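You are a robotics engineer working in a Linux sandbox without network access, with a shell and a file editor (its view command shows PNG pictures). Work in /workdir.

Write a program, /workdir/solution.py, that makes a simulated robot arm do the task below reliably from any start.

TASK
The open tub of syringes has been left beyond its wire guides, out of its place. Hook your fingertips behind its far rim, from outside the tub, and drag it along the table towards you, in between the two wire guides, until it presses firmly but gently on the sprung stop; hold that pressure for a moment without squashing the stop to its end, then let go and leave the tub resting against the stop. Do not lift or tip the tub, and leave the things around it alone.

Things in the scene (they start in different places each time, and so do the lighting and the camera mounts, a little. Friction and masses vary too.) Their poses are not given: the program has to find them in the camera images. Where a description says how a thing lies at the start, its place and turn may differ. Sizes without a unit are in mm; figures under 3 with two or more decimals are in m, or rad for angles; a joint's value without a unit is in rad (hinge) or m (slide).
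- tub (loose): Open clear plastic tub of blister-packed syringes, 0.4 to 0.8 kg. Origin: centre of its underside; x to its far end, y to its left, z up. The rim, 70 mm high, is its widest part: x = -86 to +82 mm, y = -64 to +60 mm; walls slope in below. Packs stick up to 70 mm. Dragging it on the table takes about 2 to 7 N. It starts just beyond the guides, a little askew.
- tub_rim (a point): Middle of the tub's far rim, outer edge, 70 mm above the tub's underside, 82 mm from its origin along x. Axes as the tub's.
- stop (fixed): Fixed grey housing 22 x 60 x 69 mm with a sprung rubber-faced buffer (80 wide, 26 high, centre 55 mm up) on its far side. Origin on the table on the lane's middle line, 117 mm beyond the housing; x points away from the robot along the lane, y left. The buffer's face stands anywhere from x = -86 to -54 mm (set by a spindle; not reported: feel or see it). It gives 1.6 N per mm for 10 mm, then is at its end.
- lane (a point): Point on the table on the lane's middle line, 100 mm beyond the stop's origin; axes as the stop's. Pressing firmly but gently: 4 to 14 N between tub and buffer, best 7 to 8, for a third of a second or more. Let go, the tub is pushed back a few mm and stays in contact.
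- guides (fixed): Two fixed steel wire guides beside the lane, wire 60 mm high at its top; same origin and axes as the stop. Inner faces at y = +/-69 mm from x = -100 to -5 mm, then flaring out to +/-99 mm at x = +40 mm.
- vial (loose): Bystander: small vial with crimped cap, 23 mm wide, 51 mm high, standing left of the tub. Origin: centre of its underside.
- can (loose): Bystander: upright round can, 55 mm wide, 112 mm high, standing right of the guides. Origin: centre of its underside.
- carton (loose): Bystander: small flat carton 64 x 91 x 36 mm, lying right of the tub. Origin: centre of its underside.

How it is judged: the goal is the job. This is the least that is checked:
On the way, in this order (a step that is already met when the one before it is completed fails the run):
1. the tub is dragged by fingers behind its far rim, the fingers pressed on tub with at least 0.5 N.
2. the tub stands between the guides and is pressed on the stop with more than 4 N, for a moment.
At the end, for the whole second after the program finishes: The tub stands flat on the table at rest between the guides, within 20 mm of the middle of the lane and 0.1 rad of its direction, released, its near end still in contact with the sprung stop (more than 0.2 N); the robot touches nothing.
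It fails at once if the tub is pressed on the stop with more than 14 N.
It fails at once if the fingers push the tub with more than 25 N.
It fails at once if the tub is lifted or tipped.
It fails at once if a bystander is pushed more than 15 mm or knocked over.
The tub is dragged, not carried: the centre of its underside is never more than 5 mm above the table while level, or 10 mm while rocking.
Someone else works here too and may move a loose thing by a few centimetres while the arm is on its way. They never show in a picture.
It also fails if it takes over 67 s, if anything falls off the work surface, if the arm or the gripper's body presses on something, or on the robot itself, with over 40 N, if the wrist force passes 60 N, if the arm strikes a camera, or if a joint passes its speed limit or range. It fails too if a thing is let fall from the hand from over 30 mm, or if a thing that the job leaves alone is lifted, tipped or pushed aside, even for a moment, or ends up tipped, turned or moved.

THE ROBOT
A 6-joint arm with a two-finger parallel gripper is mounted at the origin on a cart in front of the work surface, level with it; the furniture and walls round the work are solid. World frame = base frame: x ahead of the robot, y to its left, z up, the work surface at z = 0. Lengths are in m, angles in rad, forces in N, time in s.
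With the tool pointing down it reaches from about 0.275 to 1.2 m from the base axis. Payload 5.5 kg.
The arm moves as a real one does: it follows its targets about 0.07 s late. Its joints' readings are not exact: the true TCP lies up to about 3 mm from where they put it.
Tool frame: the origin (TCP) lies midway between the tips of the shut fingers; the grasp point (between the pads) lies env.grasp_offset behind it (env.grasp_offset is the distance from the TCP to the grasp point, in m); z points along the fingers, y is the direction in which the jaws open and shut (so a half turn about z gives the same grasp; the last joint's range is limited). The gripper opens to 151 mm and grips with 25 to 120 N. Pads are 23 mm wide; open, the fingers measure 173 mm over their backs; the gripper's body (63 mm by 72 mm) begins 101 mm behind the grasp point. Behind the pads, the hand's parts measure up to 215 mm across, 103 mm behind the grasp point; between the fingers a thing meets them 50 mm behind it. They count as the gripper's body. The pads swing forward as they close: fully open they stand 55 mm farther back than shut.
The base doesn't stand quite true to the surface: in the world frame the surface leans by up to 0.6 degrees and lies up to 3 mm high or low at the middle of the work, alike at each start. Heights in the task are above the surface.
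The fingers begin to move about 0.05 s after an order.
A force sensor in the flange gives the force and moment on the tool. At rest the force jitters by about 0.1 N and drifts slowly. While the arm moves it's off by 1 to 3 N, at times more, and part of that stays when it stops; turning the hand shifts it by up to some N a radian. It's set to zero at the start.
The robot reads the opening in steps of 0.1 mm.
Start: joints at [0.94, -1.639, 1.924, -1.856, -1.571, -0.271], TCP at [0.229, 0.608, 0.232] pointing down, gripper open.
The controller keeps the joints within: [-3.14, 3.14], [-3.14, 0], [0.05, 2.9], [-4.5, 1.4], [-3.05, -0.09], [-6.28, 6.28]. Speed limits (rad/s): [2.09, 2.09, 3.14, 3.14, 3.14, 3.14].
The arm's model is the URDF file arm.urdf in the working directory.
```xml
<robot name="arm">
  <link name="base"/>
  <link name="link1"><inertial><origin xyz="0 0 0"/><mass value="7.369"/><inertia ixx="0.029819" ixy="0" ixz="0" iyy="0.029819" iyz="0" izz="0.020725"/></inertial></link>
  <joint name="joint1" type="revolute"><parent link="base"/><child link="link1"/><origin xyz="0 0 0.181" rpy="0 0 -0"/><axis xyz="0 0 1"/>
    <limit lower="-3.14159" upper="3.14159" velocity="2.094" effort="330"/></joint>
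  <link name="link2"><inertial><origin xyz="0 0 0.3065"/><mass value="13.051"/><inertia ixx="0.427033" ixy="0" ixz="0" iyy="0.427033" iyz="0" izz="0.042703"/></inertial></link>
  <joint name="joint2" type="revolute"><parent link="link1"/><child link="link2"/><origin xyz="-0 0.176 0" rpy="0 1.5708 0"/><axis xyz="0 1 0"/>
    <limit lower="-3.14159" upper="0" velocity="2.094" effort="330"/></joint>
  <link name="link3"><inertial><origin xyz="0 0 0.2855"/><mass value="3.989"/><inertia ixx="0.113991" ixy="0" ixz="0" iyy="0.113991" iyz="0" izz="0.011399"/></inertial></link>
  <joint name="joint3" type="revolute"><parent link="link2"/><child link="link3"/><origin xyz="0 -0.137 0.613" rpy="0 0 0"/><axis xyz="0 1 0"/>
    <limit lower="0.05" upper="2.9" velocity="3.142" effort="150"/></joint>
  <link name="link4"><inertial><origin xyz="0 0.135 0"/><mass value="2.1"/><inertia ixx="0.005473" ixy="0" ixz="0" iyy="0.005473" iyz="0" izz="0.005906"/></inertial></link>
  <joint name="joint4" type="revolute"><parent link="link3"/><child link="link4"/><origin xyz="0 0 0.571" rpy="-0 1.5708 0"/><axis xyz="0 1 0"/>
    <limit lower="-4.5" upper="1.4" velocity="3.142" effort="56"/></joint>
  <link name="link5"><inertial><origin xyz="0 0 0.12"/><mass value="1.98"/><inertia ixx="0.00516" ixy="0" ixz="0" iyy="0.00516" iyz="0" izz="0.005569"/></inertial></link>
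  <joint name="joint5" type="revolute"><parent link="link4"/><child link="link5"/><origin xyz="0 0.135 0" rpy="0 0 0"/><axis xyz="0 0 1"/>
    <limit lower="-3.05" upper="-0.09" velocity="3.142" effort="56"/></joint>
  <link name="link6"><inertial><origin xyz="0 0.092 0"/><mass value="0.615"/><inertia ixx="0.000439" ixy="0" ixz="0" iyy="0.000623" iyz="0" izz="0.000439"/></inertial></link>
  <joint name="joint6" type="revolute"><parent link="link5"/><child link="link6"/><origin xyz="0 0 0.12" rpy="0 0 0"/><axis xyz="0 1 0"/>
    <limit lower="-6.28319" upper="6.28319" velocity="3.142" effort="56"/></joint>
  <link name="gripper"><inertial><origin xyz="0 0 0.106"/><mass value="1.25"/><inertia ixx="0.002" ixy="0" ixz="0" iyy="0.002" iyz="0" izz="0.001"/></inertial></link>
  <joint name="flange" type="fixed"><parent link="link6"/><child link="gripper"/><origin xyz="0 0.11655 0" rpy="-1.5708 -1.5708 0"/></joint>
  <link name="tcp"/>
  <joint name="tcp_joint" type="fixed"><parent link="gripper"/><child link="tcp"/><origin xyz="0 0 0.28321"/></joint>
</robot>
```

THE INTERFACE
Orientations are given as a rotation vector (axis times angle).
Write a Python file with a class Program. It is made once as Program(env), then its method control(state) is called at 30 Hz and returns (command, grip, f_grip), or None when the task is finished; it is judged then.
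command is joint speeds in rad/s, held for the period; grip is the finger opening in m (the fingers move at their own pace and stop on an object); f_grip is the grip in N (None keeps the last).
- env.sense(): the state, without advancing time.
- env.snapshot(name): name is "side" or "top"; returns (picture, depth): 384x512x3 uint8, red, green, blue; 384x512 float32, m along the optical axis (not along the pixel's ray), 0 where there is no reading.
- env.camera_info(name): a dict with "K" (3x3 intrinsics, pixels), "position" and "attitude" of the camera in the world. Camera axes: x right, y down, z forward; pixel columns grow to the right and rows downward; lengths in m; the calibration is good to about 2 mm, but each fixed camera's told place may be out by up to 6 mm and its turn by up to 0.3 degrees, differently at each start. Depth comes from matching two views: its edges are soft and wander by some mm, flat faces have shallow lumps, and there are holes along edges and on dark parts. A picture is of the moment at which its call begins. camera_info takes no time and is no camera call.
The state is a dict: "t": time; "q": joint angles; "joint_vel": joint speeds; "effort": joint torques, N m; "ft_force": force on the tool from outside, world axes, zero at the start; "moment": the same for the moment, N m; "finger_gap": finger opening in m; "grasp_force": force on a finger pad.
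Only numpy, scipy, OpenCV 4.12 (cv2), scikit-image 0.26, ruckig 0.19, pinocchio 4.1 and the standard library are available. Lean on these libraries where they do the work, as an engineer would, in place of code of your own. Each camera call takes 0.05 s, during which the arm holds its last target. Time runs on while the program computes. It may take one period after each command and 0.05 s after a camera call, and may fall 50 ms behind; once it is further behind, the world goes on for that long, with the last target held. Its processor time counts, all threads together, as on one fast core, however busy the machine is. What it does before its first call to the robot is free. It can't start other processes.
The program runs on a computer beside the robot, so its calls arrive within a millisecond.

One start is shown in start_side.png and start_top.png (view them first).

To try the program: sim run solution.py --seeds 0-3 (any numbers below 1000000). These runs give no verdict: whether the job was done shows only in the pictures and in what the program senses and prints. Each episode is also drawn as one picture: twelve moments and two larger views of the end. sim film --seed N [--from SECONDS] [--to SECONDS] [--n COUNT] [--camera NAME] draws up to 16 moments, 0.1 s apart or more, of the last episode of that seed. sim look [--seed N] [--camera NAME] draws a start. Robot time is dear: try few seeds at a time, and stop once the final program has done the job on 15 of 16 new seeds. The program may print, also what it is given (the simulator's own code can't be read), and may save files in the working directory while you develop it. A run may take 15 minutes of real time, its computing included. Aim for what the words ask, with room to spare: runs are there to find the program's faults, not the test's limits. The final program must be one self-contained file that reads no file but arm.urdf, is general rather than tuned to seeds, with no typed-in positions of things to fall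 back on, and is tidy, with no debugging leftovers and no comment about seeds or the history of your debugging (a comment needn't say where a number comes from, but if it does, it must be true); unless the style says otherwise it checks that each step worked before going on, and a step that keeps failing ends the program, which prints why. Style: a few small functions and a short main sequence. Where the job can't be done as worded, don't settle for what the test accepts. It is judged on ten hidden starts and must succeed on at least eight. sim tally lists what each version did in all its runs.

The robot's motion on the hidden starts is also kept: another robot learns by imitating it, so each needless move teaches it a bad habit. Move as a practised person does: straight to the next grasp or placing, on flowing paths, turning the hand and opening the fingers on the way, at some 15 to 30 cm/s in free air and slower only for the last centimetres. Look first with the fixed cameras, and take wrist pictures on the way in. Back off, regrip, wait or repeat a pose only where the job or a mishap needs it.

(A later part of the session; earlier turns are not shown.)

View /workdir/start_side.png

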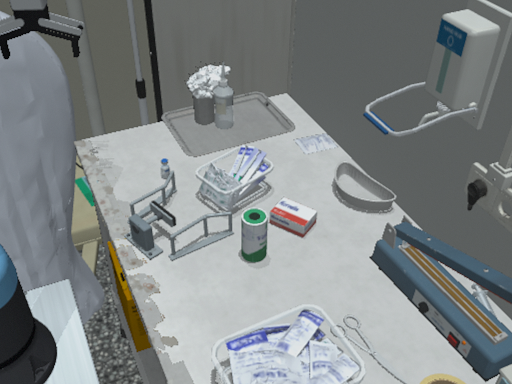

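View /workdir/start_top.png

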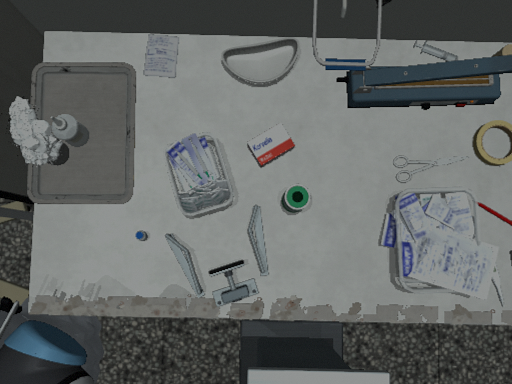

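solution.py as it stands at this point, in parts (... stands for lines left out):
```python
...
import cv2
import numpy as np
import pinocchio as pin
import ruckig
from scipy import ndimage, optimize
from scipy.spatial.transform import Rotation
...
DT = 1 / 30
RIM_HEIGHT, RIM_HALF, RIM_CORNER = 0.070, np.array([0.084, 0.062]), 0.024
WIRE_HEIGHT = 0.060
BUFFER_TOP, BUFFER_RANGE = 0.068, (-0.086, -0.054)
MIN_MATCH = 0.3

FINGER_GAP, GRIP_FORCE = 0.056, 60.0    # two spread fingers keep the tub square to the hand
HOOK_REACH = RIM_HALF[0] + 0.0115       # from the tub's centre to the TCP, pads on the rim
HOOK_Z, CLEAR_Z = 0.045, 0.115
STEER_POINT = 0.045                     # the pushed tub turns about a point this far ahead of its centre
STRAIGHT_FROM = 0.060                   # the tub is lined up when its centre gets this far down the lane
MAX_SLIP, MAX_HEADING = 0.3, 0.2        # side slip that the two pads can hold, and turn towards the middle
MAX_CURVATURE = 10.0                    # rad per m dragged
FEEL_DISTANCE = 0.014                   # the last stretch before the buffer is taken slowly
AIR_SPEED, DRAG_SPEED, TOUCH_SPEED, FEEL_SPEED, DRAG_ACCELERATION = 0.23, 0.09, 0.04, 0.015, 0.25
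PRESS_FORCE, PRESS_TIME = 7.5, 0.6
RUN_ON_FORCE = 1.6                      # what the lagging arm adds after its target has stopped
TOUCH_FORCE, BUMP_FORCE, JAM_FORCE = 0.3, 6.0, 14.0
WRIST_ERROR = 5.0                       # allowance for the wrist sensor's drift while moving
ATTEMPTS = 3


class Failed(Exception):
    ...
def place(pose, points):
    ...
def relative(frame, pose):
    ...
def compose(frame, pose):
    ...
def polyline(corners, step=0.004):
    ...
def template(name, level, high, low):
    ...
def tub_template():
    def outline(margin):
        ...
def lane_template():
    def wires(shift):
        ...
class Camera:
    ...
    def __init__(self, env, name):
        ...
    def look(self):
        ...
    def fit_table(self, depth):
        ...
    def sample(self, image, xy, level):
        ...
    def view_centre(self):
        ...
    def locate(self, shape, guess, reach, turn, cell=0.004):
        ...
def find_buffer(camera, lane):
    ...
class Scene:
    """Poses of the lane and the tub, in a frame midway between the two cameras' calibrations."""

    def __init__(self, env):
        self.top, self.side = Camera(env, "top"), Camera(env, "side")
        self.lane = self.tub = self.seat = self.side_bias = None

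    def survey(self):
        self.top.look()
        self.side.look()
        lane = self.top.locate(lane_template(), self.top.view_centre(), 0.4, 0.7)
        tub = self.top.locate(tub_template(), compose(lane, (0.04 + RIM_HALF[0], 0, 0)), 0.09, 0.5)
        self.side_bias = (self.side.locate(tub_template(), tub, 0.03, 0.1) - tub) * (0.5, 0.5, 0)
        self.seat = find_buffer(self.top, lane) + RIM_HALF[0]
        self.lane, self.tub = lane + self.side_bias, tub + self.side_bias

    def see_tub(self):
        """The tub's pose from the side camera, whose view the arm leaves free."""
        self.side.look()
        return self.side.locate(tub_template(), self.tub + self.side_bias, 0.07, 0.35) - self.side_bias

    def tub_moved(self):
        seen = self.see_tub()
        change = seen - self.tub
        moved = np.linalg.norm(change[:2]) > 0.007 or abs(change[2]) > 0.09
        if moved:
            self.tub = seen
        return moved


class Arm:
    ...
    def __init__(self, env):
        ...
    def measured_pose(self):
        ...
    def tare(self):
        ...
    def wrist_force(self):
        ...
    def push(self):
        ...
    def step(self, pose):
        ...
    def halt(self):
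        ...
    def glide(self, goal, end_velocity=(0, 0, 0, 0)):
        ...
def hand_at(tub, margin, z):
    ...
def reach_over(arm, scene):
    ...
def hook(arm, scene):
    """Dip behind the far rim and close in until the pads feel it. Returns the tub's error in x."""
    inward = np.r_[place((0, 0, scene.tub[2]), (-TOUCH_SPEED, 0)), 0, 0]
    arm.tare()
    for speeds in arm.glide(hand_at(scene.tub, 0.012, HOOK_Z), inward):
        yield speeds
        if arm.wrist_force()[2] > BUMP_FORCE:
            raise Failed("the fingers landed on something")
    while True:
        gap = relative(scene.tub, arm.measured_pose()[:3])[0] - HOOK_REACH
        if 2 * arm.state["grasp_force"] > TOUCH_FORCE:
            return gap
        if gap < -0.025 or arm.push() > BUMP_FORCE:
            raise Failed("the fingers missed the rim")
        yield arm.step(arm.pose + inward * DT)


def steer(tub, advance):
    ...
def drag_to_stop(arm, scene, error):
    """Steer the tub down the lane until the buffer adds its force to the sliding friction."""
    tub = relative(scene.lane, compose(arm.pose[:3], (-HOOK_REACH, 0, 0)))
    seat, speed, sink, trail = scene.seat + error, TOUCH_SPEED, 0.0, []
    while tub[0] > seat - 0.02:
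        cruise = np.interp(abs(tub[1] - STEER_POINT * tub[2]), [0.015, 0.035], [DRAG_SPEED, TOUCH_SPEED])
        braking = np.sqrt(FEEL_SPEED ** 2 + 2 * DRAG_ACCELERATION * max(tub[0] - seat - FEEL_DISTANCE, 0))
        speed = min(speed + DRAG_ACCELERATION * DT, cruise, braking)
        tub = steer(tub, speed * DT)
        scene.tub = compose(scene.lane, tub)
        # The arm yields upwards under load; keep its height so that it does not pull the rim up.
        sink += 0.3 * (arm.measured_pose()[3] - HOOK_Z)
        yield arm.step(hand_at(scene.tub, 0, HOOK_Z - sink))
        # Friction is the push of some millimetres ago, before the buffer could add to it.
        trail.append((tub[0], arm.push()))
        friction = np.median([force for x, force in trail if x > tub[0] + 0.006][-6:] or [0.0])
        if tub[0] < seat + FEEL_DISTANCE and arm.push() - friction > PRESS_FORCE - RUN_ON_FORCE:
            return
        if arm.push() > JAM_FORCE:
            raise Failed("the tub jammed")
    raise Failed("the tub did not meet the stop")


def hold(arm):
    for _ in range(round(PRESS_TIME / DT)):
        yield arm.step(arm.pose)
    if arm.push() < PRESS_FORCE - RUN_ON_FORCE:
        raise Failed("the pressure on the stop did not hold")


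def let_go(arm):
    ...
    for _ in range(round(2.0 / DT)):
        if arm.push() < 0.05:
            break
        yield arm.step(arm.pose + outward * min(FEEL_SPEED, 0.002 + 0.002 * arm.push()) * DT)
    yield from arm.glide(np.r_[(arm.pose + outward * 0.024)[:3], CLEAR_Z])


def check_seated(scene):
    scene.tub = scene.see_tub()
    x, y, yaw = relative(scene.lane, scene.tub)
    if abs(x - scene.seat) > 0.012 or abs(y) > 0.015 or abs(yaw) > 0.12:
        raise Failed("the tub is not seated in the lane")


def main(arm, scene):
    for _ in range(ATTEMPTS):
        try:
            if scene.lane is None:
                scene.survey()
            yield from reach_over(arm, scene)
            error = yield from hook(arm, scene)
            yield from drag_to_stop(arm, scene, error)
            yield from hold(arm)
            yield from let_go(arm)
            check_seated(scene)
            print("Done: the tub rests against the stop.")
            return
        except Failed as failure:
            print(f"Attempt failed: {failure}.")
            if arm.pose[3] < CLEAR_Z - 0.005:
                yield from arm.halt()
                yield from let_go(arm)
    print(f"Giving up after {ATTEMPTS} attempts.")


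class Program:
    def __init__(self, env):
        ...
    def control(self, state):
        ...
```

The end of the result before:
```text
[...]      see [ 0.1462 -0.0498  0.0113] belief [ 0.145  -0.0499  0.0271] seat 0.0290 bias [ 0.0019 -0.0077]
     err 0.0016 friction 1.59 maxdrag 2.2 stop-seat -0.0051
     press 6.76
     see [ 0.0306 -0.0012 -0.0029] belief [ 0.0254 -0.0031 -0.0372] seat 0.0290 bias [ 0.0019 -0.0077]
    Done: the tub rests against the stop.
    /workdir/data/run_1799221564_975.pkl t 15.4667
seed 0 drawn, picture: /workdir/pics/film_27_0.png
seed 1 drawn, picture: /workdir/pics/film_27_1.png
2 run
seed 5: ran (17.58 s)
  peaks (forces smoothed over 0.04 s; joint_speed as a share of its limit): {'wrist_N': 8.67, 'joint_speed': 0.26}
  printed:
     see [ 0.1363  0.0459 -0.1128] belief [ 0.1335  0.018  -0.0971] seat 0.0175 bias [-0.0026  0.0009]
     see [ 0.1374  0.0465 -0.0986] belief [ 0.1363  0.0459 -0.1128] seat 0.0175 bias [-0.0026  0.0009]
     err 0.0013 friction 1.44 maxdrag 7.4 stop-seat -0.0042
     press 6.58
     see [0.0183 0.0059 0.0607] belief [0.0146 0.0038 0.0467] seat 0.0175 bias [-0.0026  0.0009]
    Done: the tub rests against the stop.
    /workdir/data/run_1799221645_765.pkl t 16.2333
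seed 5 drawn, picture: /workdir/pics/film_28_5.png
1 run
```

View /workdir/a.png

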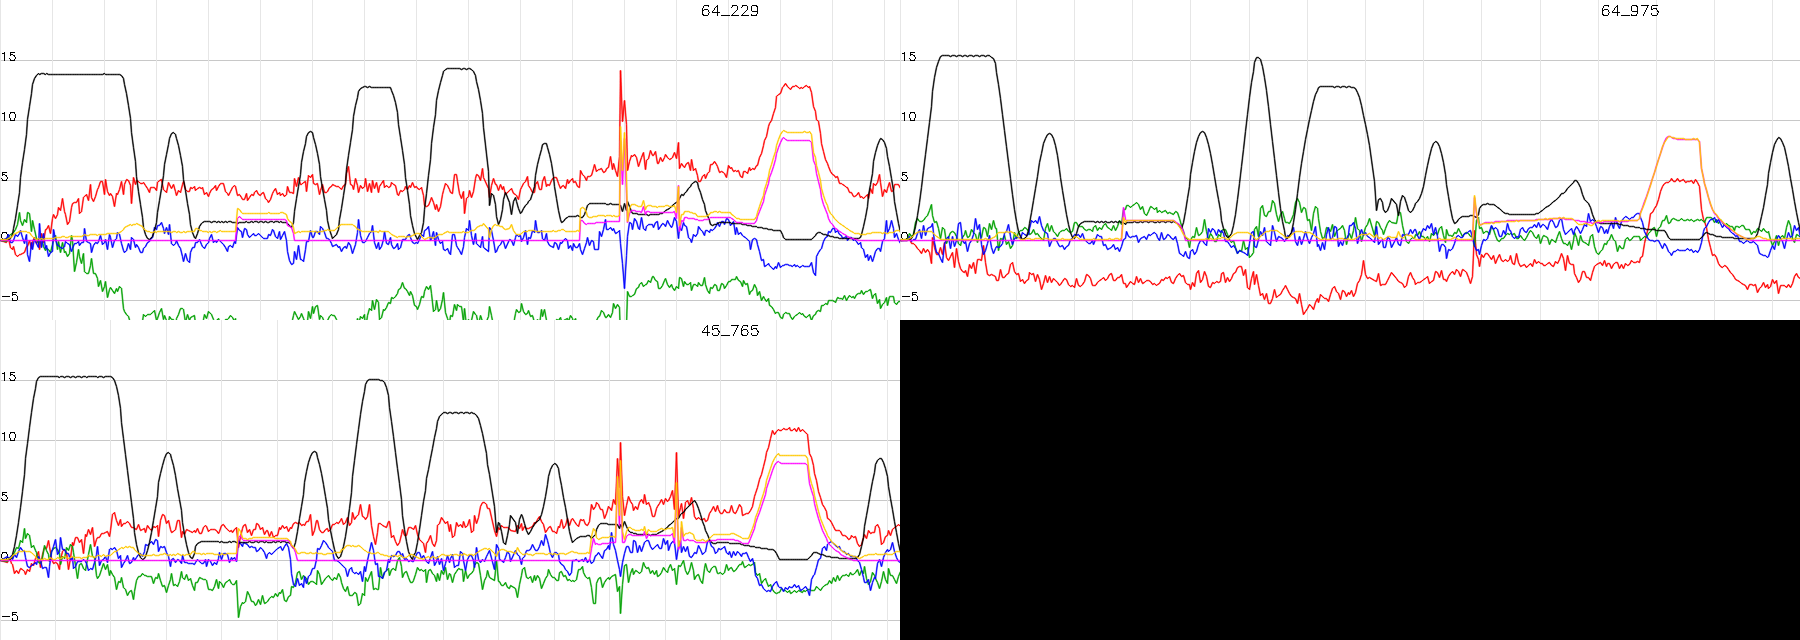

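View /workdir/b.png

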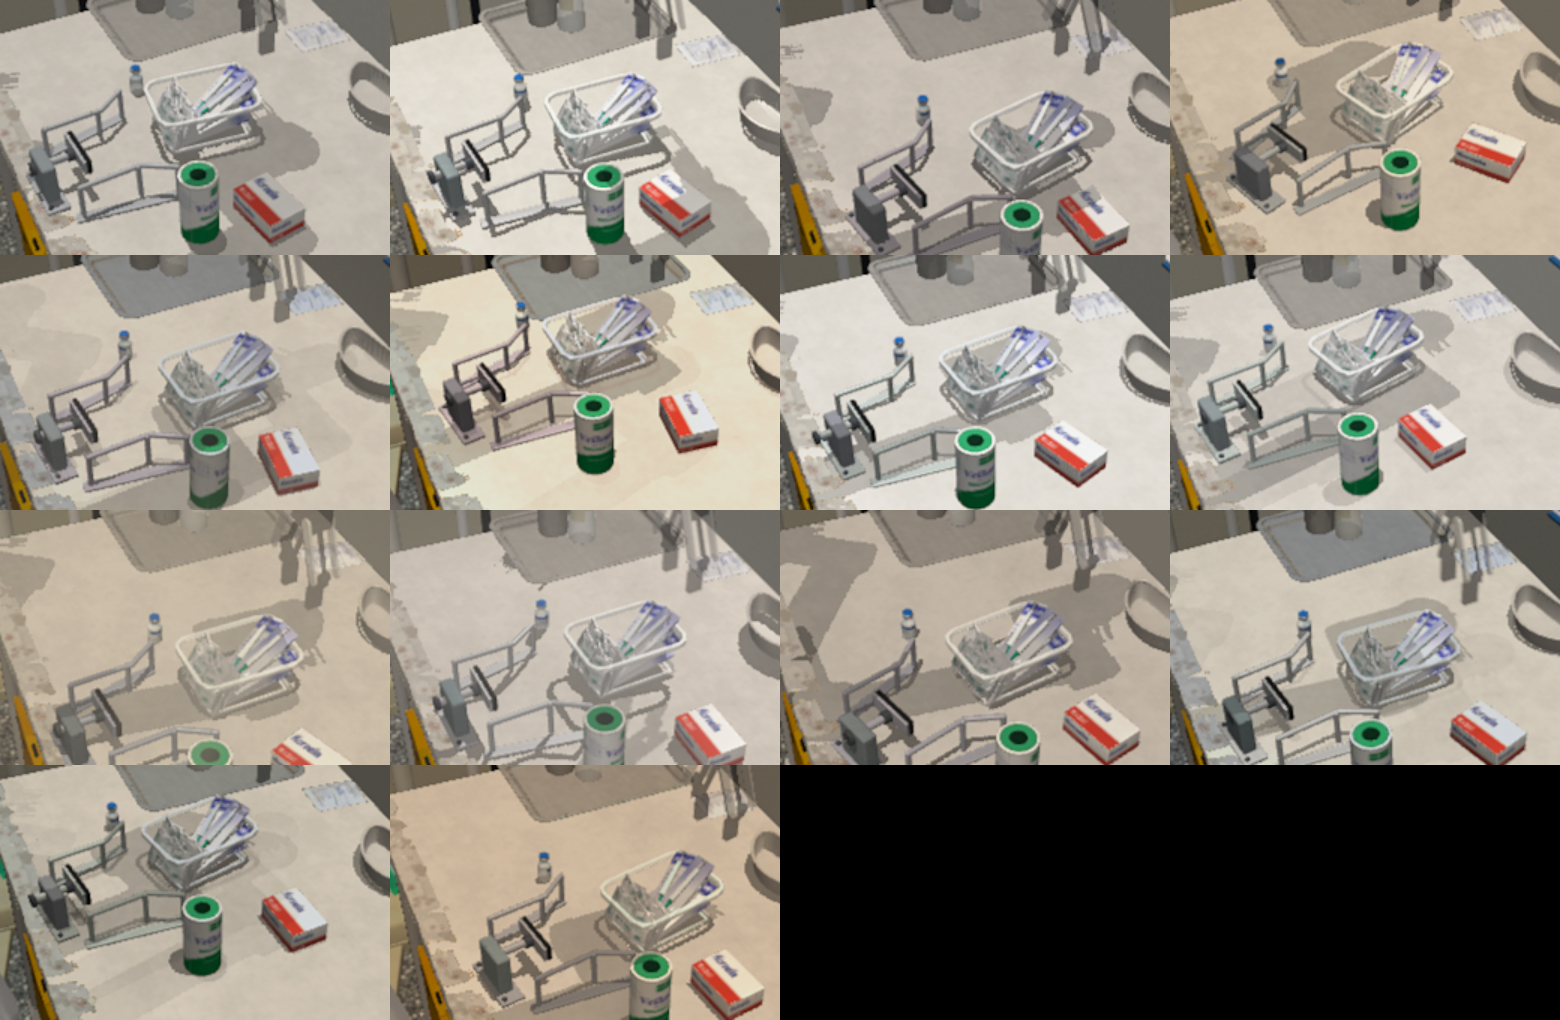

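```bash
cd /workdir; python3 - <<'E'
s=open('solution.py').read()
def rep(a,b):
    global s
    assert s.count(a)==1,a
    s=s.replace(a,b)
rep("MAX_HEADING = 0.3, 0.2        #","MAX_HEADING = 0.35, 0.25      #")
rep('''landed on something")
''','''landed on something")
    if scene.tub_moved():
        raise Failed("the tub was moved as the fingers came down")
''')
rep("> 0.007 or abs(change[2]) > 0.09","> 0.008 or abs(change[2]) > 0.1")
rep("RUN_ON_FORCE:\n            return\n","RUN_ON_FORCE:\n            return friction\n")
rep("until the buffer adds its force to the sliding friction.","until the buffer pushes back. Returns the sliding friction.")
rep('''def hold(arm):
''','''def hold(arm, friction):
    """Keep still against the buffer. Returns the force on it."""
''')
rep('''    if arm.push() < PRESS_FORCE - RUN_ON_FORCE:
        raise Failed("the pressure on the stop did not hold")
''','''    pressure = arm.push() - friction
    if pressure < MIN_PRESS_FORCE:
        raise Failed("the pressure on the stop did not hold")
    return pressure
''')
rep("PRESS_FORCE, PRESS_TIME = 7.5, 0.6","PRESS_FORCE, MIN_PRESS_FORCE, PRESS_TIME = 7.5, 4.5, 0.6")
rep('''            yield from drag_to_stop(arm, scene, error)
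            yield from hold(arm)
''','''            friction = yield from drag_to_stop(arm, scene, error)
            pressure = yield from hold(arm, friction)
''')
rep('''            check_seated(scene)
            print("Done: the tub rests against the stop.")
''','''            y, yaw = check_seated(scene)
            print(f"Done: pressed with {pressure:.1f} N; the tub is {1000 * y:+.0f} mm and {yaw:+.2f} rad off the lane.")
''')
rep('''def check_seated(scene):
''','''def check_seated(scene):
    """Confirm that the tub stands at the buffer. Returns its offset and turn in the lane."""
''')
rep('''not seated in the lane")
''','''not seated in the lane")
    return y, yaw
''')
rep("abs(yaw) > 0.12","abs(yaw) > 0.1")
rep('''    def tub_moved(self):
''','''    def tub_moved(self):
        """Look again, and adopt the new pose if it differs by more than the camera's noise."""
''')
rep('''    def survey(self):
''','''    def survey(self):
        """Find the lane, the tub, and the tub's x in the lane when it meets the buffer (the seat)."""
''')
rep("Returns the tub's error in x.","Returns how much farther off it was than seen.")
rep("Dip behind the far rim and close in until the pads feel it.","Dip behind the far rim and close in to touch.")
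rep("HOOK_Z, CLEAR_Z = 0.045, 0.115","HOOK_Z, CLEAR_Z = 0.045, 0.115          # TCP heights: pads at the rim, and clear over the packs")
open('solution.py','w').write(s)
E
cat solution.py; sim run solution.py --seeds 100-107
```

```text
"""Drag the tub of syringes between its wire guides and seat it on the sprung stop.

Planar poses are (x, y, yaw); the tub's is that of the centre of its rim.
Hand poses are (x, y, yaw, z), fingers down, with the jaws opening across the yaw direction.
"""
import cv2
import numpy as np
import pinocchio as pin
import ruckig
from scipy import ndimage, optimize
from scipy.spatial.transform import Rotation

cv2.setNumThreads(1)

DT = 1 / 30
RIM_HEIGHT, RIM_HALF, RIM_CORNER = 0.070, np.array([0.084, 0.062]), 0.024
WIRE_HEIGHT = 0.060
BUFFER_TOP, BUFFER_RANGE = 0.068, (-0.086, -0.054)
MIN_MATCH = 0.3

FINGER_GAP, GRIP_FORCE = 0.056, 60.0    # two spread fingers keep the tub square to the hand
HOOK_REACH = RIM_HALF[0] + 0.0115       # from the tub's centre to the TCP, pads on the rim
HOOK_Z, CLEAR_Z = 0.045, 0.115          # TCP heights: pads at the rim, and clear over the packs
STEER_POINT = 0.045                     # the pushed tub turns about a point this far ahead of its centre
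STRAIGHT_FROM = 0.060                   # the tub is lined up when its centre gets this far down the lane
MAX_SLIP, MAX_HEADING = 0.35, 0.25      # side slip that the two pads can hold, and turn towards the middle
MAX_CURVATURE = 10.0                    # rad per m dragged
FEEL_DISTANCE = 0.014                   # the last stretch before the buffer is taken slowly
AIR_SPEED, DRAG_SPEED, TOUCH_SPEED, FEEL_SPEED, DRAG_ACCELERATION = 0.23, 0.09, 0.04, 0.015, 0.25
PRESS_FORCE, MIN_PRESS_FORCE, PRESS_TIME = 7.5, 4.5, 0.6
RUN_ON_FORCE = 1.6                      # what the lagging arm adds after its target has stopped
TOUCH_FORCE, BUMP_FORCE, JAM_FORCE = 0.3, 6.0, 14.0
WRIST_ERROR = 5.0                       # allowance for the wrist sensor's drift while moving
ATTEMPTS = 3


class Failed(Exception):
    """A step did not work."""


def place(pose, points):
    """Points given in the planar frame `pose` (x, y, yaw), in its parent frame."""
    c, s = np.cos(pose[2]), np.sin(pose[2])
    return np.asarray(points) @ np.array([[c, s], [-s, c]]) + pose[:2]


def relative(frame, pose):
    """The planar `pose` as seen from `frame`."""
    return np.r_[place((0, 0, -frame[2]), pose[:2] - frame[:2]), pose[2] - frame[2]]


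def compose(frame, pose):
    """The planar `pose`, given in `frame`, in that frame's parent."""
    return np.r_[place(frame, pose[:2]), frame[2] + pose[2]]


def polyline(corners, step=0.004):
    """Evenly spaced points along a chain of corners."""
    corners = np.asarray(corners)
    along = np.r_[0, np.cumsum(np.linalg.norm(np.diff(corners, axis=0), axis=1))]
    at = np.arange(0, along[-1], step)
    return np.stack([np.interp(at, along, axis) for axis in corners.T], 1)


def template(name, level, high, low):
    """Weighted points that score 1 where `high` is raised to `level` and `low` is bare table."""
    high, low = np.vstack(high), np.vstack(low)
    weights = np.r_[np.full(len(high), 1 / len(high)), np.full(len(low), -1 / len(low))]
    return name, level, np.vstack([high, low]), weights


def tub_template():
    def outline(margin):
        angle = np.linspace(0.01, 2 * np.pi + 0.01, 41)
        ray = np.c_[np.cos(angle), np.sin(angle)]
        return polyline(np.sign(ray) * (RIM_HALF - RIM_CORNER) + ray * (RIM_CORNER + margin))
    return template("tub", RIM_HEIGHT, [outline(-0.003)], [outline(0.006)])


def lane_template():
    def wires(shift):
        left = polyline([(-0.100, 0.072), (-0.005, 0.072), (0.040, 0.102)]) + (0, shift)
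        return np.vstack([left, left * (1, -1)])
    housing = polyline([(-0.128, -0.028), (-0.128, 0.028)])
    return template("guides", WIRE_HEIGHT, [wires(0), housing], [wires(-0.012), wires(0.012), housing - (0.02, 0)])


class Camera:
    """A fixed camera that measures heights above the table as it sees the table."""

    def __init__(self, env, name):
        self.env, self.name = env, name
        info = env.camera_info(name)
        self.K, self.position = info["K"], info["position"]
        self.R = Rotation.from_rotvec(info["attitude"]).as_matrix()
        self.table = None

    def look(self):
        self.picture, depth = self.env.snapshot(self.name)
        if self.table is None:
            self.fit_table(depth)
        height = depth * self.rise + self.above_table
        seen = ((depth > 0) & (height < 0.11)).astype(np.float32)
        self.height = cv2.GaussianBlur(height * seen, (5, 5), 0.7) / (cv2.GaussianBlur(seen, (5, 5), 0.7) + 1e-6)

    def fit_table(self, depth):
        v, u = np.indices(depth.shape)
        rays = np.dstack([u, v, np.ones_like(u)]) @ (self.R @ np.linalg.inv(self.K)).T
        points = (rays * depth[..., None] + self.position)[::4, ::4].reshape(-1, 3)
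        points = points[points[:, 0] > 0.275]
        basis = np.c_[points[:, :2], np.ones(len(points))]
        self.table = np.zeros(3)
        for band in (0.02, 0.01, 0.006, 0.005):
            near = abs(points[:, 2] - basis @ self.table) < band
            self.table = np.linalg.lstsq(basis[near], points[near, 2], rcond=None)[0]
        normal = np.r_[-self.table[:2], 1]
        self.rise = (rays @ normal).astype(np.float32)
        self.above_table = float(self.position @ normal - self.table[2])

    def sample(self, image, xy, level):
        """Values of `image` where points `level` above the table appear."""
        z = xy @ self.table[:2] + self.table[2] + level
        pixel = (np.concatenate([xy, z[..., None]], -1) - self.position) @ self.R @ self.K.T
        return ndimage.map_coordinates(image, [pixel[..., 1] / pixel[..., 2], pixel[..., 0] / pixel[..., 2]], order=1)

    def view_centre(self):
        axis = self.R[:, 2]
        return np.r_[(self.position - axis * self.position[2] / axis[2])[:2], 0]

    def locate(self, shape, guess, reach, turn, cell=0.004):
        """Pose of the best match of `shape` within `reach` and `turn` of `guess`."""
        name, level, points, weights = shape
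        raised = np.clip((self.height / level - 0.3) / 0.7, 0, 1)
        half = int(np.linalg.norm(points, axis=1).max() / cell) + 2
        span = int(reach / cell)
        grid = np.moveaxis(np.mgrid[-span - half:span + half + 1, -span - half:span + half + 1], 0, -1)
        plan = self.sample(raised, grid * cell + guess[:2], level)
        candidates = []
        for yaw in guess[2] + np.arange(-turn, turn + 0.01, 0.05):
            kernel = np.zeros((2 * half + 1,) * 2, np.float32)
            np.add.at(kernel, tuple(np.rint(place((0, 0, yaw), points) / cell).astype(int).T + half), weights)
            _, score, _, (j, i) = cv2.minMaxLoc(cv2.matchTemplate(plan, kernel, cv2.TM_CCORR))
            candidates.append((score, guess[0] + (i - span) * cell, guess[1] + (j - span) * cell, yaw))
        start = np.array(max(candidates)[1:])
        best = optimize.minimize(
            lambda pose: -weights @ self.sample(raised, place(pose, points), level), start, method="Nelder-Mead",
            options={"initial_simplex": start + np.vstack([np.zeros(3), np.diag([0.002, 0.002, 0.02])]),
                     "xatol": 5e-4, "fatol": 1e-3, "maxfev": 80})
        if -best.fun < MIN_MATCH:
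            raise Failed(f"the {self.name} camera does not find the {name}")
        return best.x


def find_buffer(camera, lane):
    """Place along the lane of the buffer's face: the far edge of its black rubber."""
    x = np.arange(BUFFER_RANGE[0] - 0.008, BUFFER_RANGE[1] + 0.004, 0.0005)
    grid = np.stack(np.meshgrid(x, np.linspace(-0.03, 0.03, 21)), -1)
    grey = camera.sample(camera.picture.mean(2), place(lane, grid), BUFFER_TOP).mean(0)
    return x[np.argmin(ndimage.gaussian_filter1d(grey, 3))] + 0.003


class Scene:
    """Poses of the lane and the tub, in a frame midway between the two cameras' calibrations."""

    def __init__(self, env):
        self.top, self.side = Camera(env, "top"), Camera(env, "side")
        self.lane = self.tub = self.seat = self.side_bias = None

    def survey(self):
        """Find the lane, the tub, and the tub's x in the lane when it meets the buffer (the seat)."""
        self.top.look()
        self.side.look()
        lane = self.top.locate(lane_template(), self.top.view_centre(), 0.4, 0.7)
        tub = self.top.locate(tub_template(), compose(lane, (0.04 + RIM_HALF[0], 0, 0)), 0.09, 0.5)
        self.side_bias = (self.side.locate(tub_template(), tub, 0.03, 0.1) - tub) * (0.5, 0.5, 0)
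        self.seat = find_buffer(self.top, lane) + RIM_HALF[0]
        self.lane, self.tub = lane + self.side_bias, tub + self.side_bias

    def see_tub(self):
        """The tub's pose from the side camera, whose view the arm leaves free."""
        self.side.look()
        return self.side.locate(tub_template(), self.tub + self.side_bias, 0.07, 0.35) - self.side_bias

    def tub_moved(self):
        """Look again, and adopt the new pose if it differs by more than the camera's noise."""
        seen = self.see_tub()
        change = seen - self.tub
        moved = np.linalg.norm(change[:2]) > 0.008 or abs(change[2]) > 0.1
        if moved:
            self.tub = seen
        return moved


class Arm:
    """Turns hand poses into joint speeds. Its motions are generators that yield once a period."""

    def __init__(self, env):
        self.model = pin.buildModelFromUrdf("arm.urdf")
        self.data, self.tcp = self.model.createData(), self.model.getFrameId("tcp")
        self.state = env.sense()
        self.q = np.array(self.state["q"])
        self.pose, self.velocity, self.acceleration = self.measured_pose(), np.zeros(4), np.zeros(4)
        self.force_offset = np.zeros(3)

    def measured_pose(self):
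        pin.framesForwardKinematics(self.model, self.data, np.asarray(self.state["q"]))
        hand = self.data.oMf[self.tcp]
        x, y, z = hand.translation
        return np.array([x, y, np.arctan(hand.rotation[1, 0] / hand.rotation[0, 0]), z])

    def tare(self):
        self.force_offset = np.array(self.state["ft_force"])

    def wrist_force(self):
        return self.state["ft_force"] - self.force_offset

    def push(self):
        """Force with which the two pads push the tub, backed up by the coarser wrist sensor."""
        return max(2 * self.state["grasp_force"], np.linalg.norm(self.wrist_force()[:2]) - WRIST_ERROR)

    def step(self, pose):
        """Joint speeds that bring the arm's target to `pose` in one period."""
        q = self.q.copy()
        for _ in range(3):
            J = pin.computeFrameJacobian(self.model, self.data, q, self.tcp, pin.LOCAL_WORLD_ALIGNED)
            hand = pin.updateFramePlacement(self.model, self.data, self.tcp)
            turns = (pin.rpy.rpyToMatrix(np.pi, 0, pose[2] + half) @ hand.rotation.T for half in (0, np.pi))
            q += np.linalg.solve(J, np.r_[pose[[0, 1, 3]] - hand.translation, pin.log3(max(turns, key=np.trace))])
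        speeds, self.q = (q - self.q) / DT, q
        self.pose, self.velocity, self.acceleration = pose, (pose - self.pose) / DT, np.zeros(4)
        return speeds

    def halt(self):
        """Bring the target back to where the lagging arm is, which takes the load off at once."""
        speeds = self.step(self.measured_pose())
        self.velocity = np.zeros(4)
        yield speeds

    def glide(self, goal, end_velocity=(0, 0, 0, 0)):
        """Flow from the present motion to `goal`."""
        plan, path = ruckig.InputParameter(4), ruckig.Trajectory(4)
        plan.current_position, plan.current_velocity = self.pose, self.velocity
        plan.current_acceleration = self.acceleration
        plan.target_position, plan.target_velocity = goal, end_velocity
        plan.max_velocity = [AIR_SPEED, AIR_SPEED, 1.0, AIR_SPEED]
        plan.max_acceleration, plan.max_jerk = [0.6, 0.6, 3.0, 0.6], [4.0, 4.0, 20.0, 4.0]
        plan.synchronization = ruckig.Synchronization.Phase
        ruckig.Ruckig(4).calculate(plan, path)
        for t in np.arange(DT, path.duration + DT, DT):
            pose, velocity, acceleration = map(np.array, path.at_time(t))
            speeds = self.step(pose)
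            self.velocity, self.acceleration = velocity, acceleration
            yield speeds


def hand_at(tub, margin, z):
    """Hand pose with the pads `margin` behind the tub's far rim."""
    return np.r_[compose(tub, (HOOK_REACH + margin, 0, 0)), z]


def reach_over(arm, scene):
    """Fly to above the spot behind the far rim, checking on arrival that the tub is still there."""
    for _ in range(2 * ATTEMPTS):
        goal = hand_at(scene.tub, 0.024, CLEAR_Z)
        flight = arm.glide(goal, (0, 0, 0, -0.06))
        for speeds in flight:
            yield speeds
            if np.linalg.norm((arm.pose - goal)[[0, 1, 3]]) < 0.015:
                break
        if not scene.tub_moved():
            yield from flight
            return
    raise Failed("the tub does not stay still")


def hook(arm, scene):
    """Dip behind the far rim and close in to touch. Returns how much farther off it was than seen."""
    inward = np.r_[place((0, 0, scene.tub[2]), (-TOUCH_SPEED, 0)), 0, 0]
    arm.tare()
    for speeds in arm.glide(hand_at(scene.tub, 0.012, HOOK_Z), inward):
        yield speeds
        if arm.wrist_force()[2] > BUMP_FORCE:
            raise Failed("the fingers landed on something")
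    if scene.tub_moved():
        raise Failed("the tub was moved as the fingers came down")
    while True:
        gap = relative(scene.tub, arm.measured_pose()[:3])[0] - HOOK_REACH
        if 2 * arm.state["grasp_force"] > TOUCH_FORCE:
            return gap
        if gap < -0.025 or arm.push() > BUMP_FORCE:
            raise Failed("the fingers missed the rim")
        yield arm.step(arm.pose + inward * DT)


def steer(tub, advance):
    """The tub's next pose in the lane: slid towards the middle, and turned to it if sliding is not enough."""
    x, y, yaw = tub
    offset = y - STEER_POINT * yaw
    slope = offset / max(x - STRAIGHT_FROM, 0.015)
    heading = np.clip(slope - np.clip(slope, -MAX_SLIP, MAX_SLIP), -MAX_HEADING, MAX_HEADING)
    offset -= (yaw + np.clip(slope - yaw, -MAX_SLIP, MAX_SLIP)) * advance
    yaw += np.clip((heading - yaw) / 0.012, -MAX_CURVATURE, MAX_CURVATURE) * advance
    return np.array([x - advance, offset + STEER_POINT * yaw, yaw])


def drag_to_stop(arm, scene, error):
    """Steer the tub down the lane until the buffer pushes back. Returns the sliding friction."""
    tub = relative(scene.lane, compose(arm.pose[:3], (-HOOK_REACH, 0, 0)))
    seat, speed, sink, trail = scene.seat + error, TOUCH_SPEED, 0.0, []
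    while tub[0] > seat - 0.02:
        cruise = np.interp(abs(tub[1] - STEER_POINT * tub[2]), [0.015, 0.035], [DRAG_SPEED, TOUCH_SPEED])
        braking = np.sqrt(FEEL_SPEED ** 2 + 2 * DRAG_ACCELERATION * max(tub[0] - seat - FEEL_DISTANCE, 0))
        speed = min(speed + DRAG_ACCELERATION * DT, cruise, braking)
        tub = steer(tub, speed * DT)
        scene.tub = compose(scene.lane, tub)
        # The arm yields upwards under load; keep its height so that it does not pull the rim up.
        sink += 0.3 * (arm.measured_pose()[3] - HOOK_Z)
        yield arm.step(hand_at(scene.tub, 0, HOOK_Z - sink))
        # Friction is the push of some millimetres ago, before the buffer could add to it.
        trail.append((tub[0], arm.push()))
        friction = np.median([force for x, force in trail if x > tub[0] + 0.006][-6:] or [0.0])
        if tub[0] < seat + FEEL_DISTANCE and arm.push() - friction > PRESS_FORCE - RUN_ON_FORCE:
            return friction
        if arm.push() > JAM_FORCE:
            raise Failed("the tub jammed")
    raise Failed("the tub did not meet the stop")


def hold(arm, friction):
    """Keep still against the buffer. Returns the force on it."""
    for _ in range(round(PRESS_TIME / DT)):
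        yield arm.step(arm.pose)
    pressure = arm.push() - friction
    if pressure < MIN_PRESS_FORCE:
        raise Failed("the pressure on the stop did not hold")
    return pressure


def let_go(arm):
    """Ease off, so that the spring does not throw the tub clear of the buffer, then rise."""
    outward = np.r_[place((0, 0, arm.pose[2]), (1, 0)), 0, 0]
    for _ in range(round(2.0 / DT)):
        if arm.push() < 0.05:
            break
        yield arm.step(arm.pose + outward * min(FEEL_SPEED, 0.002 + 0.002 * arm.push()) * DT)
    yield from arm.glide(np.r_[(arm.pose + outward * 0.024)[:3], CLEAR_Z])


def check_seated(scene):
    """Confirm that the tub stands at the buffer. Returns its offset and turn in the lane."""
    scene.tub = scene.see_tub()
    x, y, yaw = relative(scene.lane, scene.tub)
    if abs(x - scene.seat) > 0.012 or abs(y) > 0.015 or abs(yaw) > 0.1:
        raise Failed("the tub is not seated in the lane")
    return y, yaw


def main(arm, scene):
    for _ in range(ATTEMPTS):
        try:
            if scene.lane is None:
                scene.survey()
            yield from reach_over(arm, scene)
            error = yield from hook(arm, scene)
            friction = yield from drag_to_stop(arm, scene, error)
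            pressure = yield from hold(arm, friction)
            yield from let_go(arm)
            y, yaw = check_seated(scene)
            print(f"Done: pressed with {pressure:.1f} N; the tub is {1000 * y:+.0f} mm and {yaw:+.2f} rad off the lane.")
            return
        except Failed as failure:
            print(f"Attempt failed: {failure}.")
            if arm.pose[3] < CLEAR_Z - 0.005:
                yield from arm.halt()
                yield from let_go(arm)
    print(f"Giving up after {ATTEMPTS} attempts.")


class Program:
    def __init__(self, env):
        self.arm = Arm(env)
        self.steps = main(self.arm, Scene(env))

    def control(self, state):
        self.arm.state = state
        speeds = next(self.steps, None)
        return None if speeds is None else (speeds, FINGER_GAP, GRIP_FORCE)
seed 100: ran (10.12 s)
  peaks (forces smoothed over 0.04 s; joint_speed as a share of its limit): {'wrist_N': 9.1, 'joint_speed': 0.24}
  printed:
    Done: pressed with 6.8 N; the tub is +4 mm and +0.00 rad off the lane.
seed 101: ran (10.38 s)
  peaks (forces smoothed over 0.04 s; joint_speed as a share of its limit): {'wrist_N': 9.33, 'joint_speed': 0.22}
  printed:
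    Done: pressed with 7.1 N; the tub is +1 mm and -0.01 rad off the lane.
seed 102: ran (10.55 s)
  peaks (forces smoothed over 0.04 s; joint_speed as a share of its limit): {'wrist_N': 8.87, 'joint_speed': 0.23}
  printed:
    Done: pressed with 7.2 N; the tub is -0 mm and +0.01 rad off the lane.
seed 103: ran (10.22 s)
  peaks (forces smoothed over 0.04 s; joint_speed as a share of its limit): {'wrist_N': 8.78, 'joint_speed': 0.2}
  printed:
    Done: pressed with 7.2 N; the tub is -1 mm and +0.00 rad off the lane.
seed 104: ran (10.05 s)
  peaks (forces smoothed over 0.04 s; joint_speed as a share of its limit): {'wrist_N': 9.47, 'joint_speed': 0.2}
  printed:
    Done: pressed with 6.9 N; the tub is +3 mm and -0.02 rad off the lane.
seed 105: ran (10.48 s)
  peaks (forces smoothed over 0.04 s; joint_speed as a share of its limit): {'wrist_N': 8.42, 'joint_speed': 0.2}
  printed:
    Done: pressed with 6.7 N; the tub is +1 mm and -0.00 rad off the lane.
seed 106: ran (10.28 s)
  peaks (forces smoothed over 0.04 s; joint_speed as a share of its limit): {'wrist_N': 8.29, 'joint_speed': 0.25}
  printed:
    Done: pressed with 6.7 N; the tub is +2 mm and +0.03 rad off the lane.
seed 107: ran (10.18 s)
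  peaks (forces smoothed over 0.04 s; joint_speed as a share of its limit): {'wrist_N': 9.59, 'joint_speed': 0.23}
  printed:
    Done: pressed with 7.0 N; the tub is +1 mm and +0.02 rad off the lane.
seed 100 drawn, picture: /workdir/pics/film_36_100.png
seed 101 drawn, picture: /workdir/pics/film_36_101.png
seed 102 drawn, picture: /workdir/pics/film_36_102.png
seed 103 drawn, picture: /workdir/pics/film_36_103.png
seed 104 drawn, picture: /workdir/pics/film_36_104.png
seed 105 drawn, picture: /workdir/pics/film_36_105.png
seed 106 drawn, picture: /workdir/pics/film_36_106.png
seed 107 drawn, picture: /workdir/pics/film_36_107.png
8 run
```

```bash
cd /workdir; python3 - <<'E'
import solution as S,pickle,glob,numpy as np
sc=[];m=S.optimize.minimize
def mm(*a,**k):
    r=m(*a,**k);sc.append(round(float(-r.fun),2));return r
S.optimize.minimize=mm
for f in sorted(glob.glob('data/run_*'))[1:]:
    d=pickle.load(open(f,'rb'));it=[s[2] for s in d['snaps']];q=[it[0],it[1],it[-1]]
    class E:
        camera_info=lambda s,n:d['info'][n]
        snapshot=lambda s,n:q.pop(0)
    s=S.Scene(E());sc.clear();s.survey();s.tub=S.compose(s.lane,(s.seat,0,0));print(np.round(S.check_seated(s),3),sc)
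E
sim film --seed 104 --from 2.4 --to 9 --n 12 --camera side
```

View /workdir/pics/film_36_106.png

```text
[ 0.001 -0.033] [0.72, 0.72, 0.61, 0.46]
[-0.002 -0.051] [0.7, 0.68, 0.57, 0.42]
[ 0.001 -0.019] [0.7, 0.75, 0.64, 0.49]
[0.001 0.042] [0.71, 0.78, 0.61, 0.47]
[0.004 0.018] [0.69, 0.71, 0.6, 0.47]
[0.001 0.002] [0.73, 0.71, 0.51, 0.45]
[-0.001 -0.021] [0.67, 0.73, 0.56, 0.44]
[ 0.003 -0.028] [0.71, 0.72, 0.51, 0.44]
[ 0.005 -0.019] [0.7, 0.72, 0.58, 0.53]
[ 0.001 -0.001] [0.69, 0.75, 0.53, 0.44]
[ 0.002 -0.026] [0.72, 0.71, 0.64, 0.53]
[ 0.004 -0.065] [0.74, 0.76, 0.59, 0.46]
[-0.     0.032] [0.69, 0.75, 0.57, 0.44]
[ 0.001 -0.009] [0.67, 0.73, 0.64, 0.49]
[-0.001 -0.05 ] [0.72, 0.71, 0.64, 0.51]
[ 0.001 -0.014] [0.72, 0.72, 0.61, 0.47]
[0.    0.014] [0.71, 0.78, 0.61, 0.52]
[0.004 0.067] [0.72, 0.72, 0.61, 0.45]
[-0.001 -0.003] [0.71, 0.78, 0.61, 0.48]
[0.006 0.06 ] [0.73, 0.71, 0.51, 0.44]
picture: /workdir/pics/part_0_104.png
```

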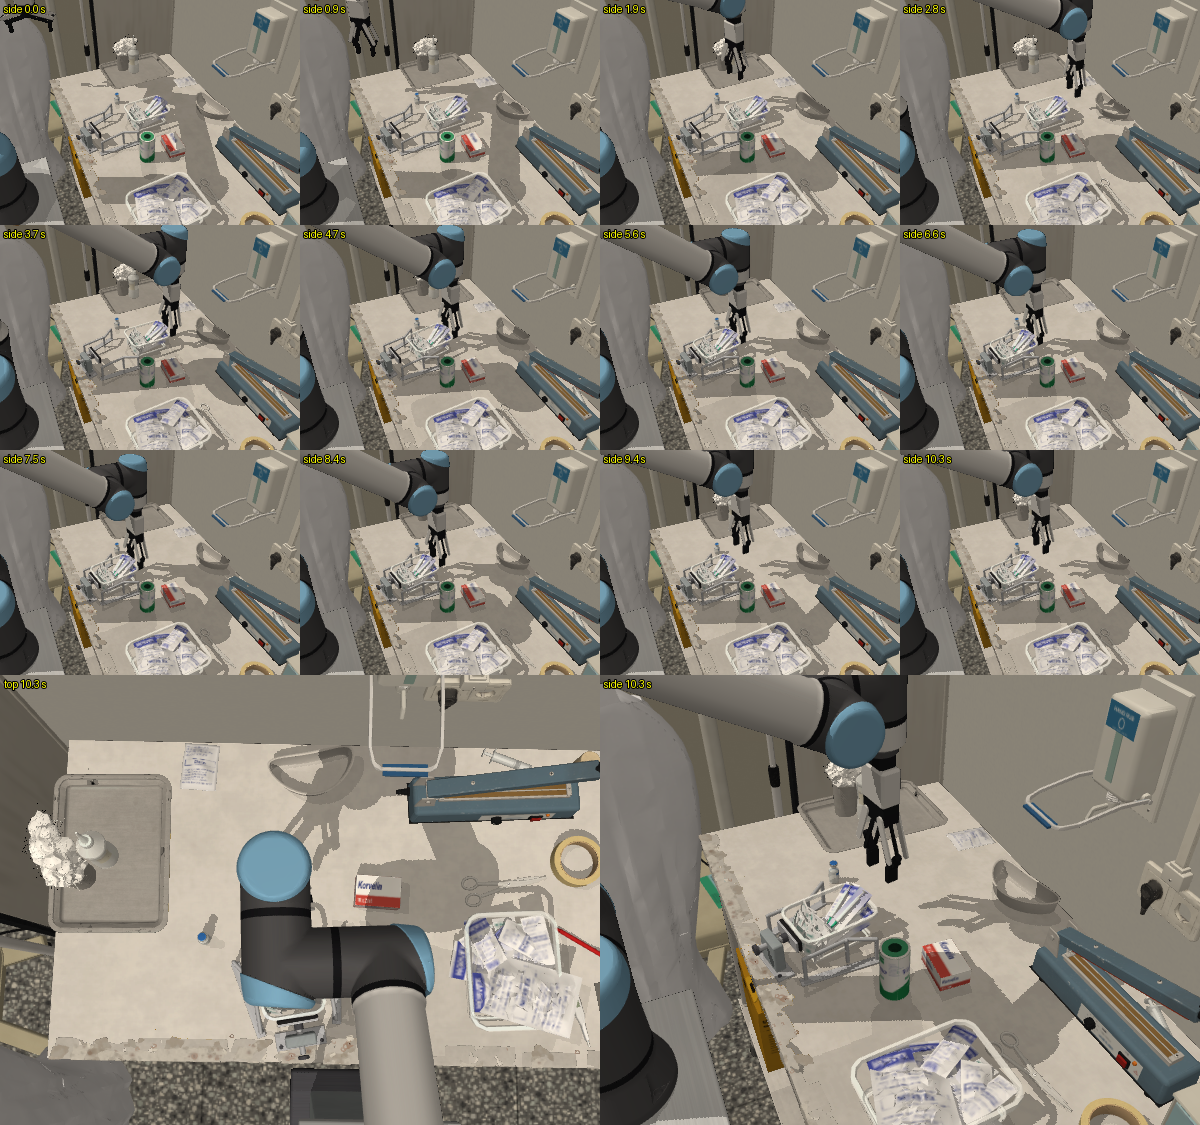

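```bash
cd /workdir; sim run solution.py --seeds 108-115 | grep -v -e drawn -e printed; sim tally; python3 - <<'E'
import cv2,glob,numpy as np
I=[cv2.resize(cv2.imread(glob.glob(f'pics/film_*_{s}.png')[0])[790:1040,710:1050],None,fx=1.3,fy=1.3) for s in range(100,116)]
cv2.imwrite('b.png',np.vstack([np.hstack(I[i:i+4]) for i in range(0,16,4)]))
E
```

View /workdir/b.png

```text
seed 108: ran (10.52 s)
  peaks (forces smoothed over 0.04 s; joint_speed as a share of its limit): {'wrist_N': 9.09, 'joint_speed': 0.23}
    Done: pressed with 6.8 N; the tub is +1 mm and -0.03 rad off the lane.
seed 109: ran (10.45 s)
  peaks (forces smoothed over 0.04 s; joint_speed as a share of its limit): {'wrist_N': 9.43, 'joint_speed': 0.23}
    Done: pressed with 7.1 N; the tub is +1 mm and +0.00 rad off the lane.
seed 110: ran (10.12 s)
  peaks (forces smoothed over 0.04 s; joint_speed as a share of its limit): {'wrist_N': 8.98, 'joint_speed': 0.22}
    Done: pressed with 7.0 N; the tub is +0 mm and -0.03 rad off the lane.
seed 111: ran (10.22 s)
  peaks (forces smoothed over 0.04 s; joint_speed as a share of its limit): {'wrist_N': 9.04, 'joint_speed': 0.22}
    Done: pressed with 7.1 N; the tub is +4 mm and +0.01 rad off the lane.
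seed 112: ran (10.18 s)
  peaks (forces smoothed over 0.04 s; joint_speed as a share of its limit): {'wrist_N': 8.81, 'joint_speed': 0.24}
    Done: pressed with 7.1 N; the tub is +2 mm and -0.01 rad off the lane.
seed 113: ran (10.22 s)
  peaks (forces smoothed over 0.04 s; joint_speed as a share of its limit): {'wrist_N': 8.3, 'joint_speed': 0.22}
    Done: pressed with 6.9 N; the tub is +1 mm and -0.01 rad off the lane.
seed 114: ran (10.22 s)
  peaks (forces smoothed over 0.04 s; joint_speed as a share of its limit): {'wrist_N': 8.44, 'joint_speed': 0.22}
    Done: pressed with 6.8 N; the tub is +2 mm and -0.00 rad off the lane.
seed 115: ran (10.08 s)
  peaks (forces smoothed over 0.04 s; joint_speed as a share of its limit): {'wrist_N': 7.99, 'joint_speed': 0.24}
    Done: pressed with 6.8 N; the tub is +2 mm and -0.02 rad off the lane.
8 run
version 1, probe.py: 6 runs, on seeds 0-5; peak wrist force 0 N, highest fall 0 mm, largest shift of a thing to be left alone 0 mm
version 2, dev.py: 2 runs, on seeds 2-3; peak wrist force 10 N, highest fall 0 mm, largest shift of a thing to be left alone 0 mm
version 3, dev.py: 6 runs, on seeds 0-5; peak wrist force 9 N, highest fall 0 mm, largest shift of a thing to be left alone 0 mm
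version 4, dev.py: 8 runs, on seeds 10-17; peak wrist force 9 N, highest fall 0 mm, largest shift of a thing to be left alone 0 mm
version 5, dev.py: 3 runs, on seeds 0-1,14; peak wrist force 15 N, highest fall 0 mm, largest shift of a thing to be left alone 0 mm
version 6, dev.py: 3 runs, on seeds 0-1,5; peak wrist force 9 N, highest fall 0 mm, largest shift of a thing to be left alone 0 mm
version 7, solution.py as it stands: 16 runs, on seeds 100-115; peak wrist force 10 N, highest fall 0 mm, largest shift of a thing to be left alone 0 mm
```

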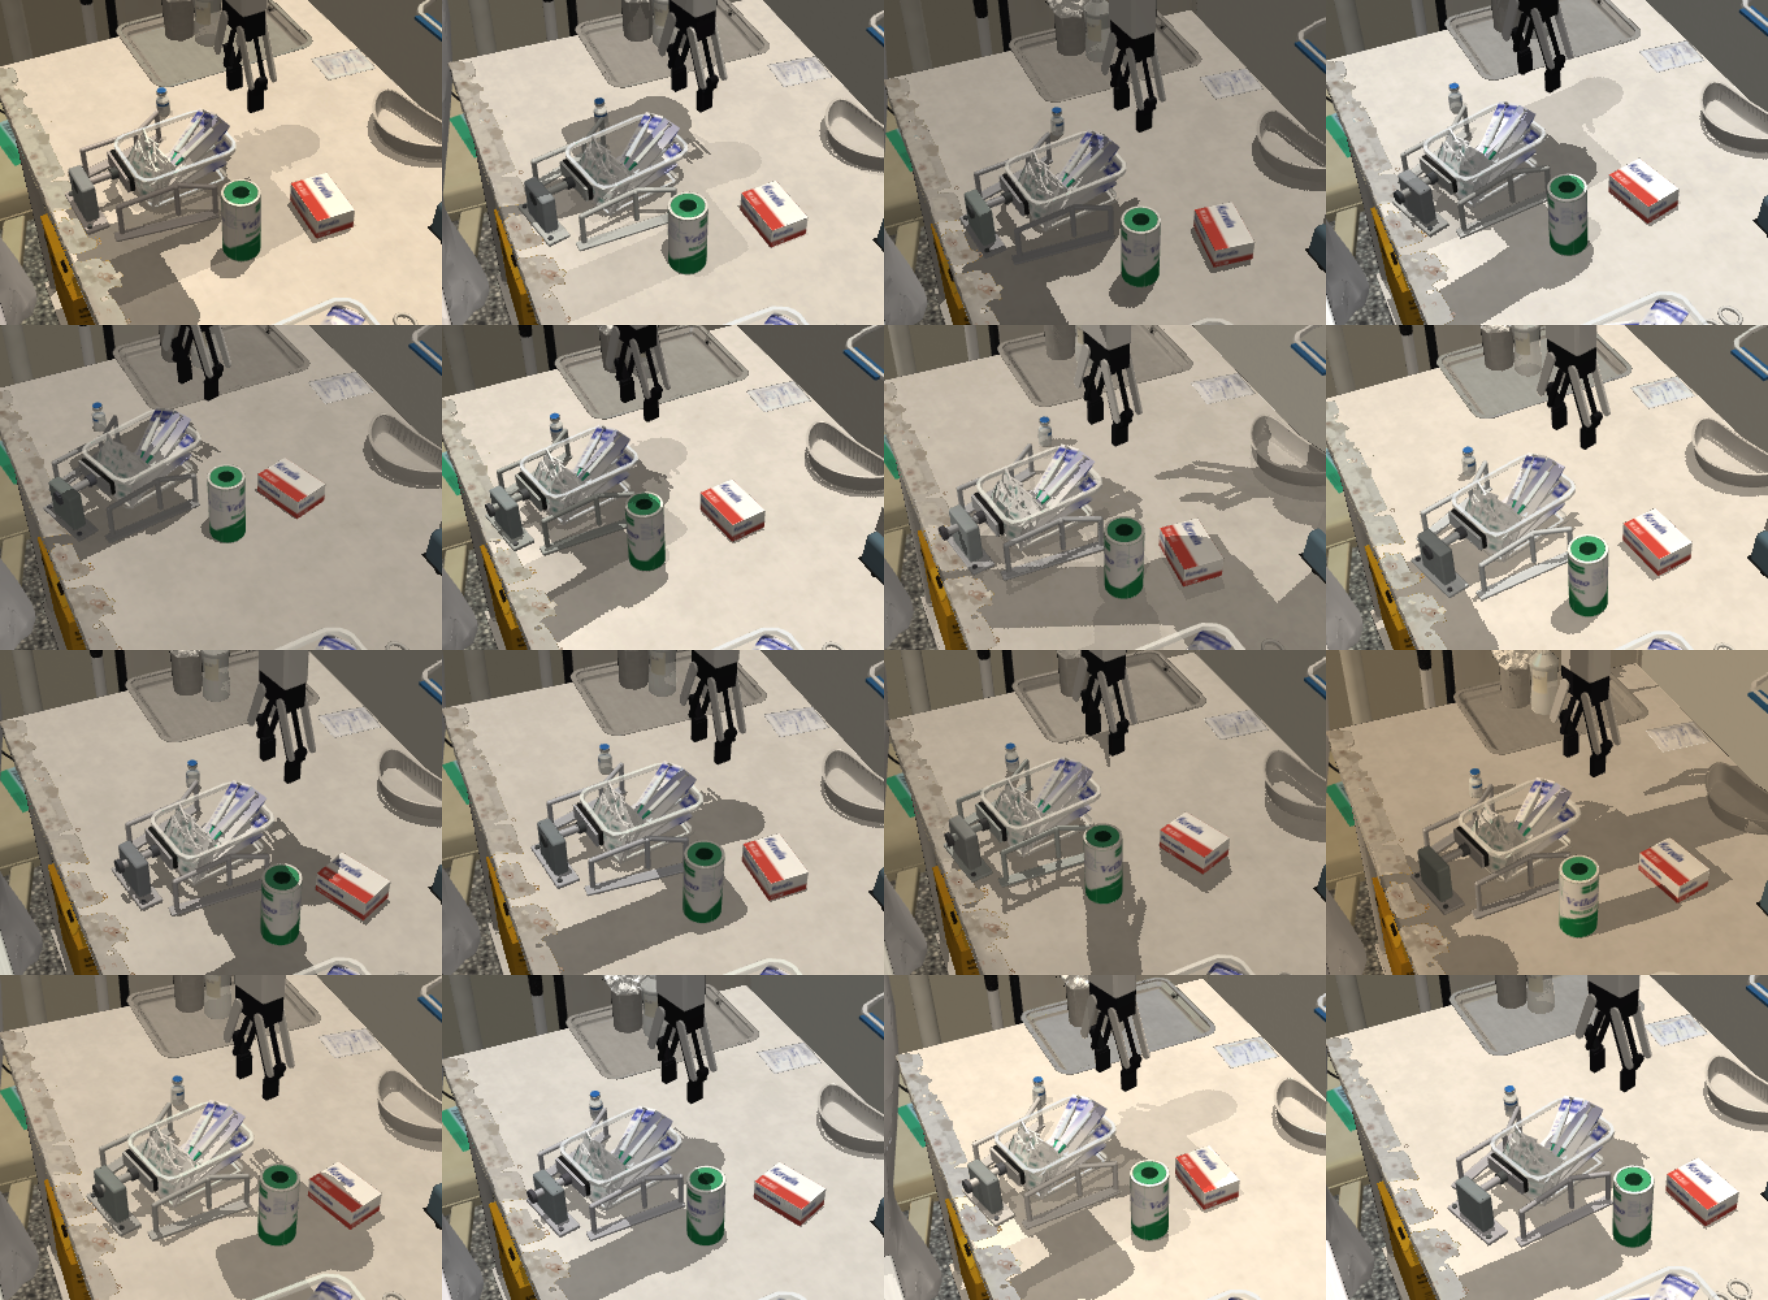

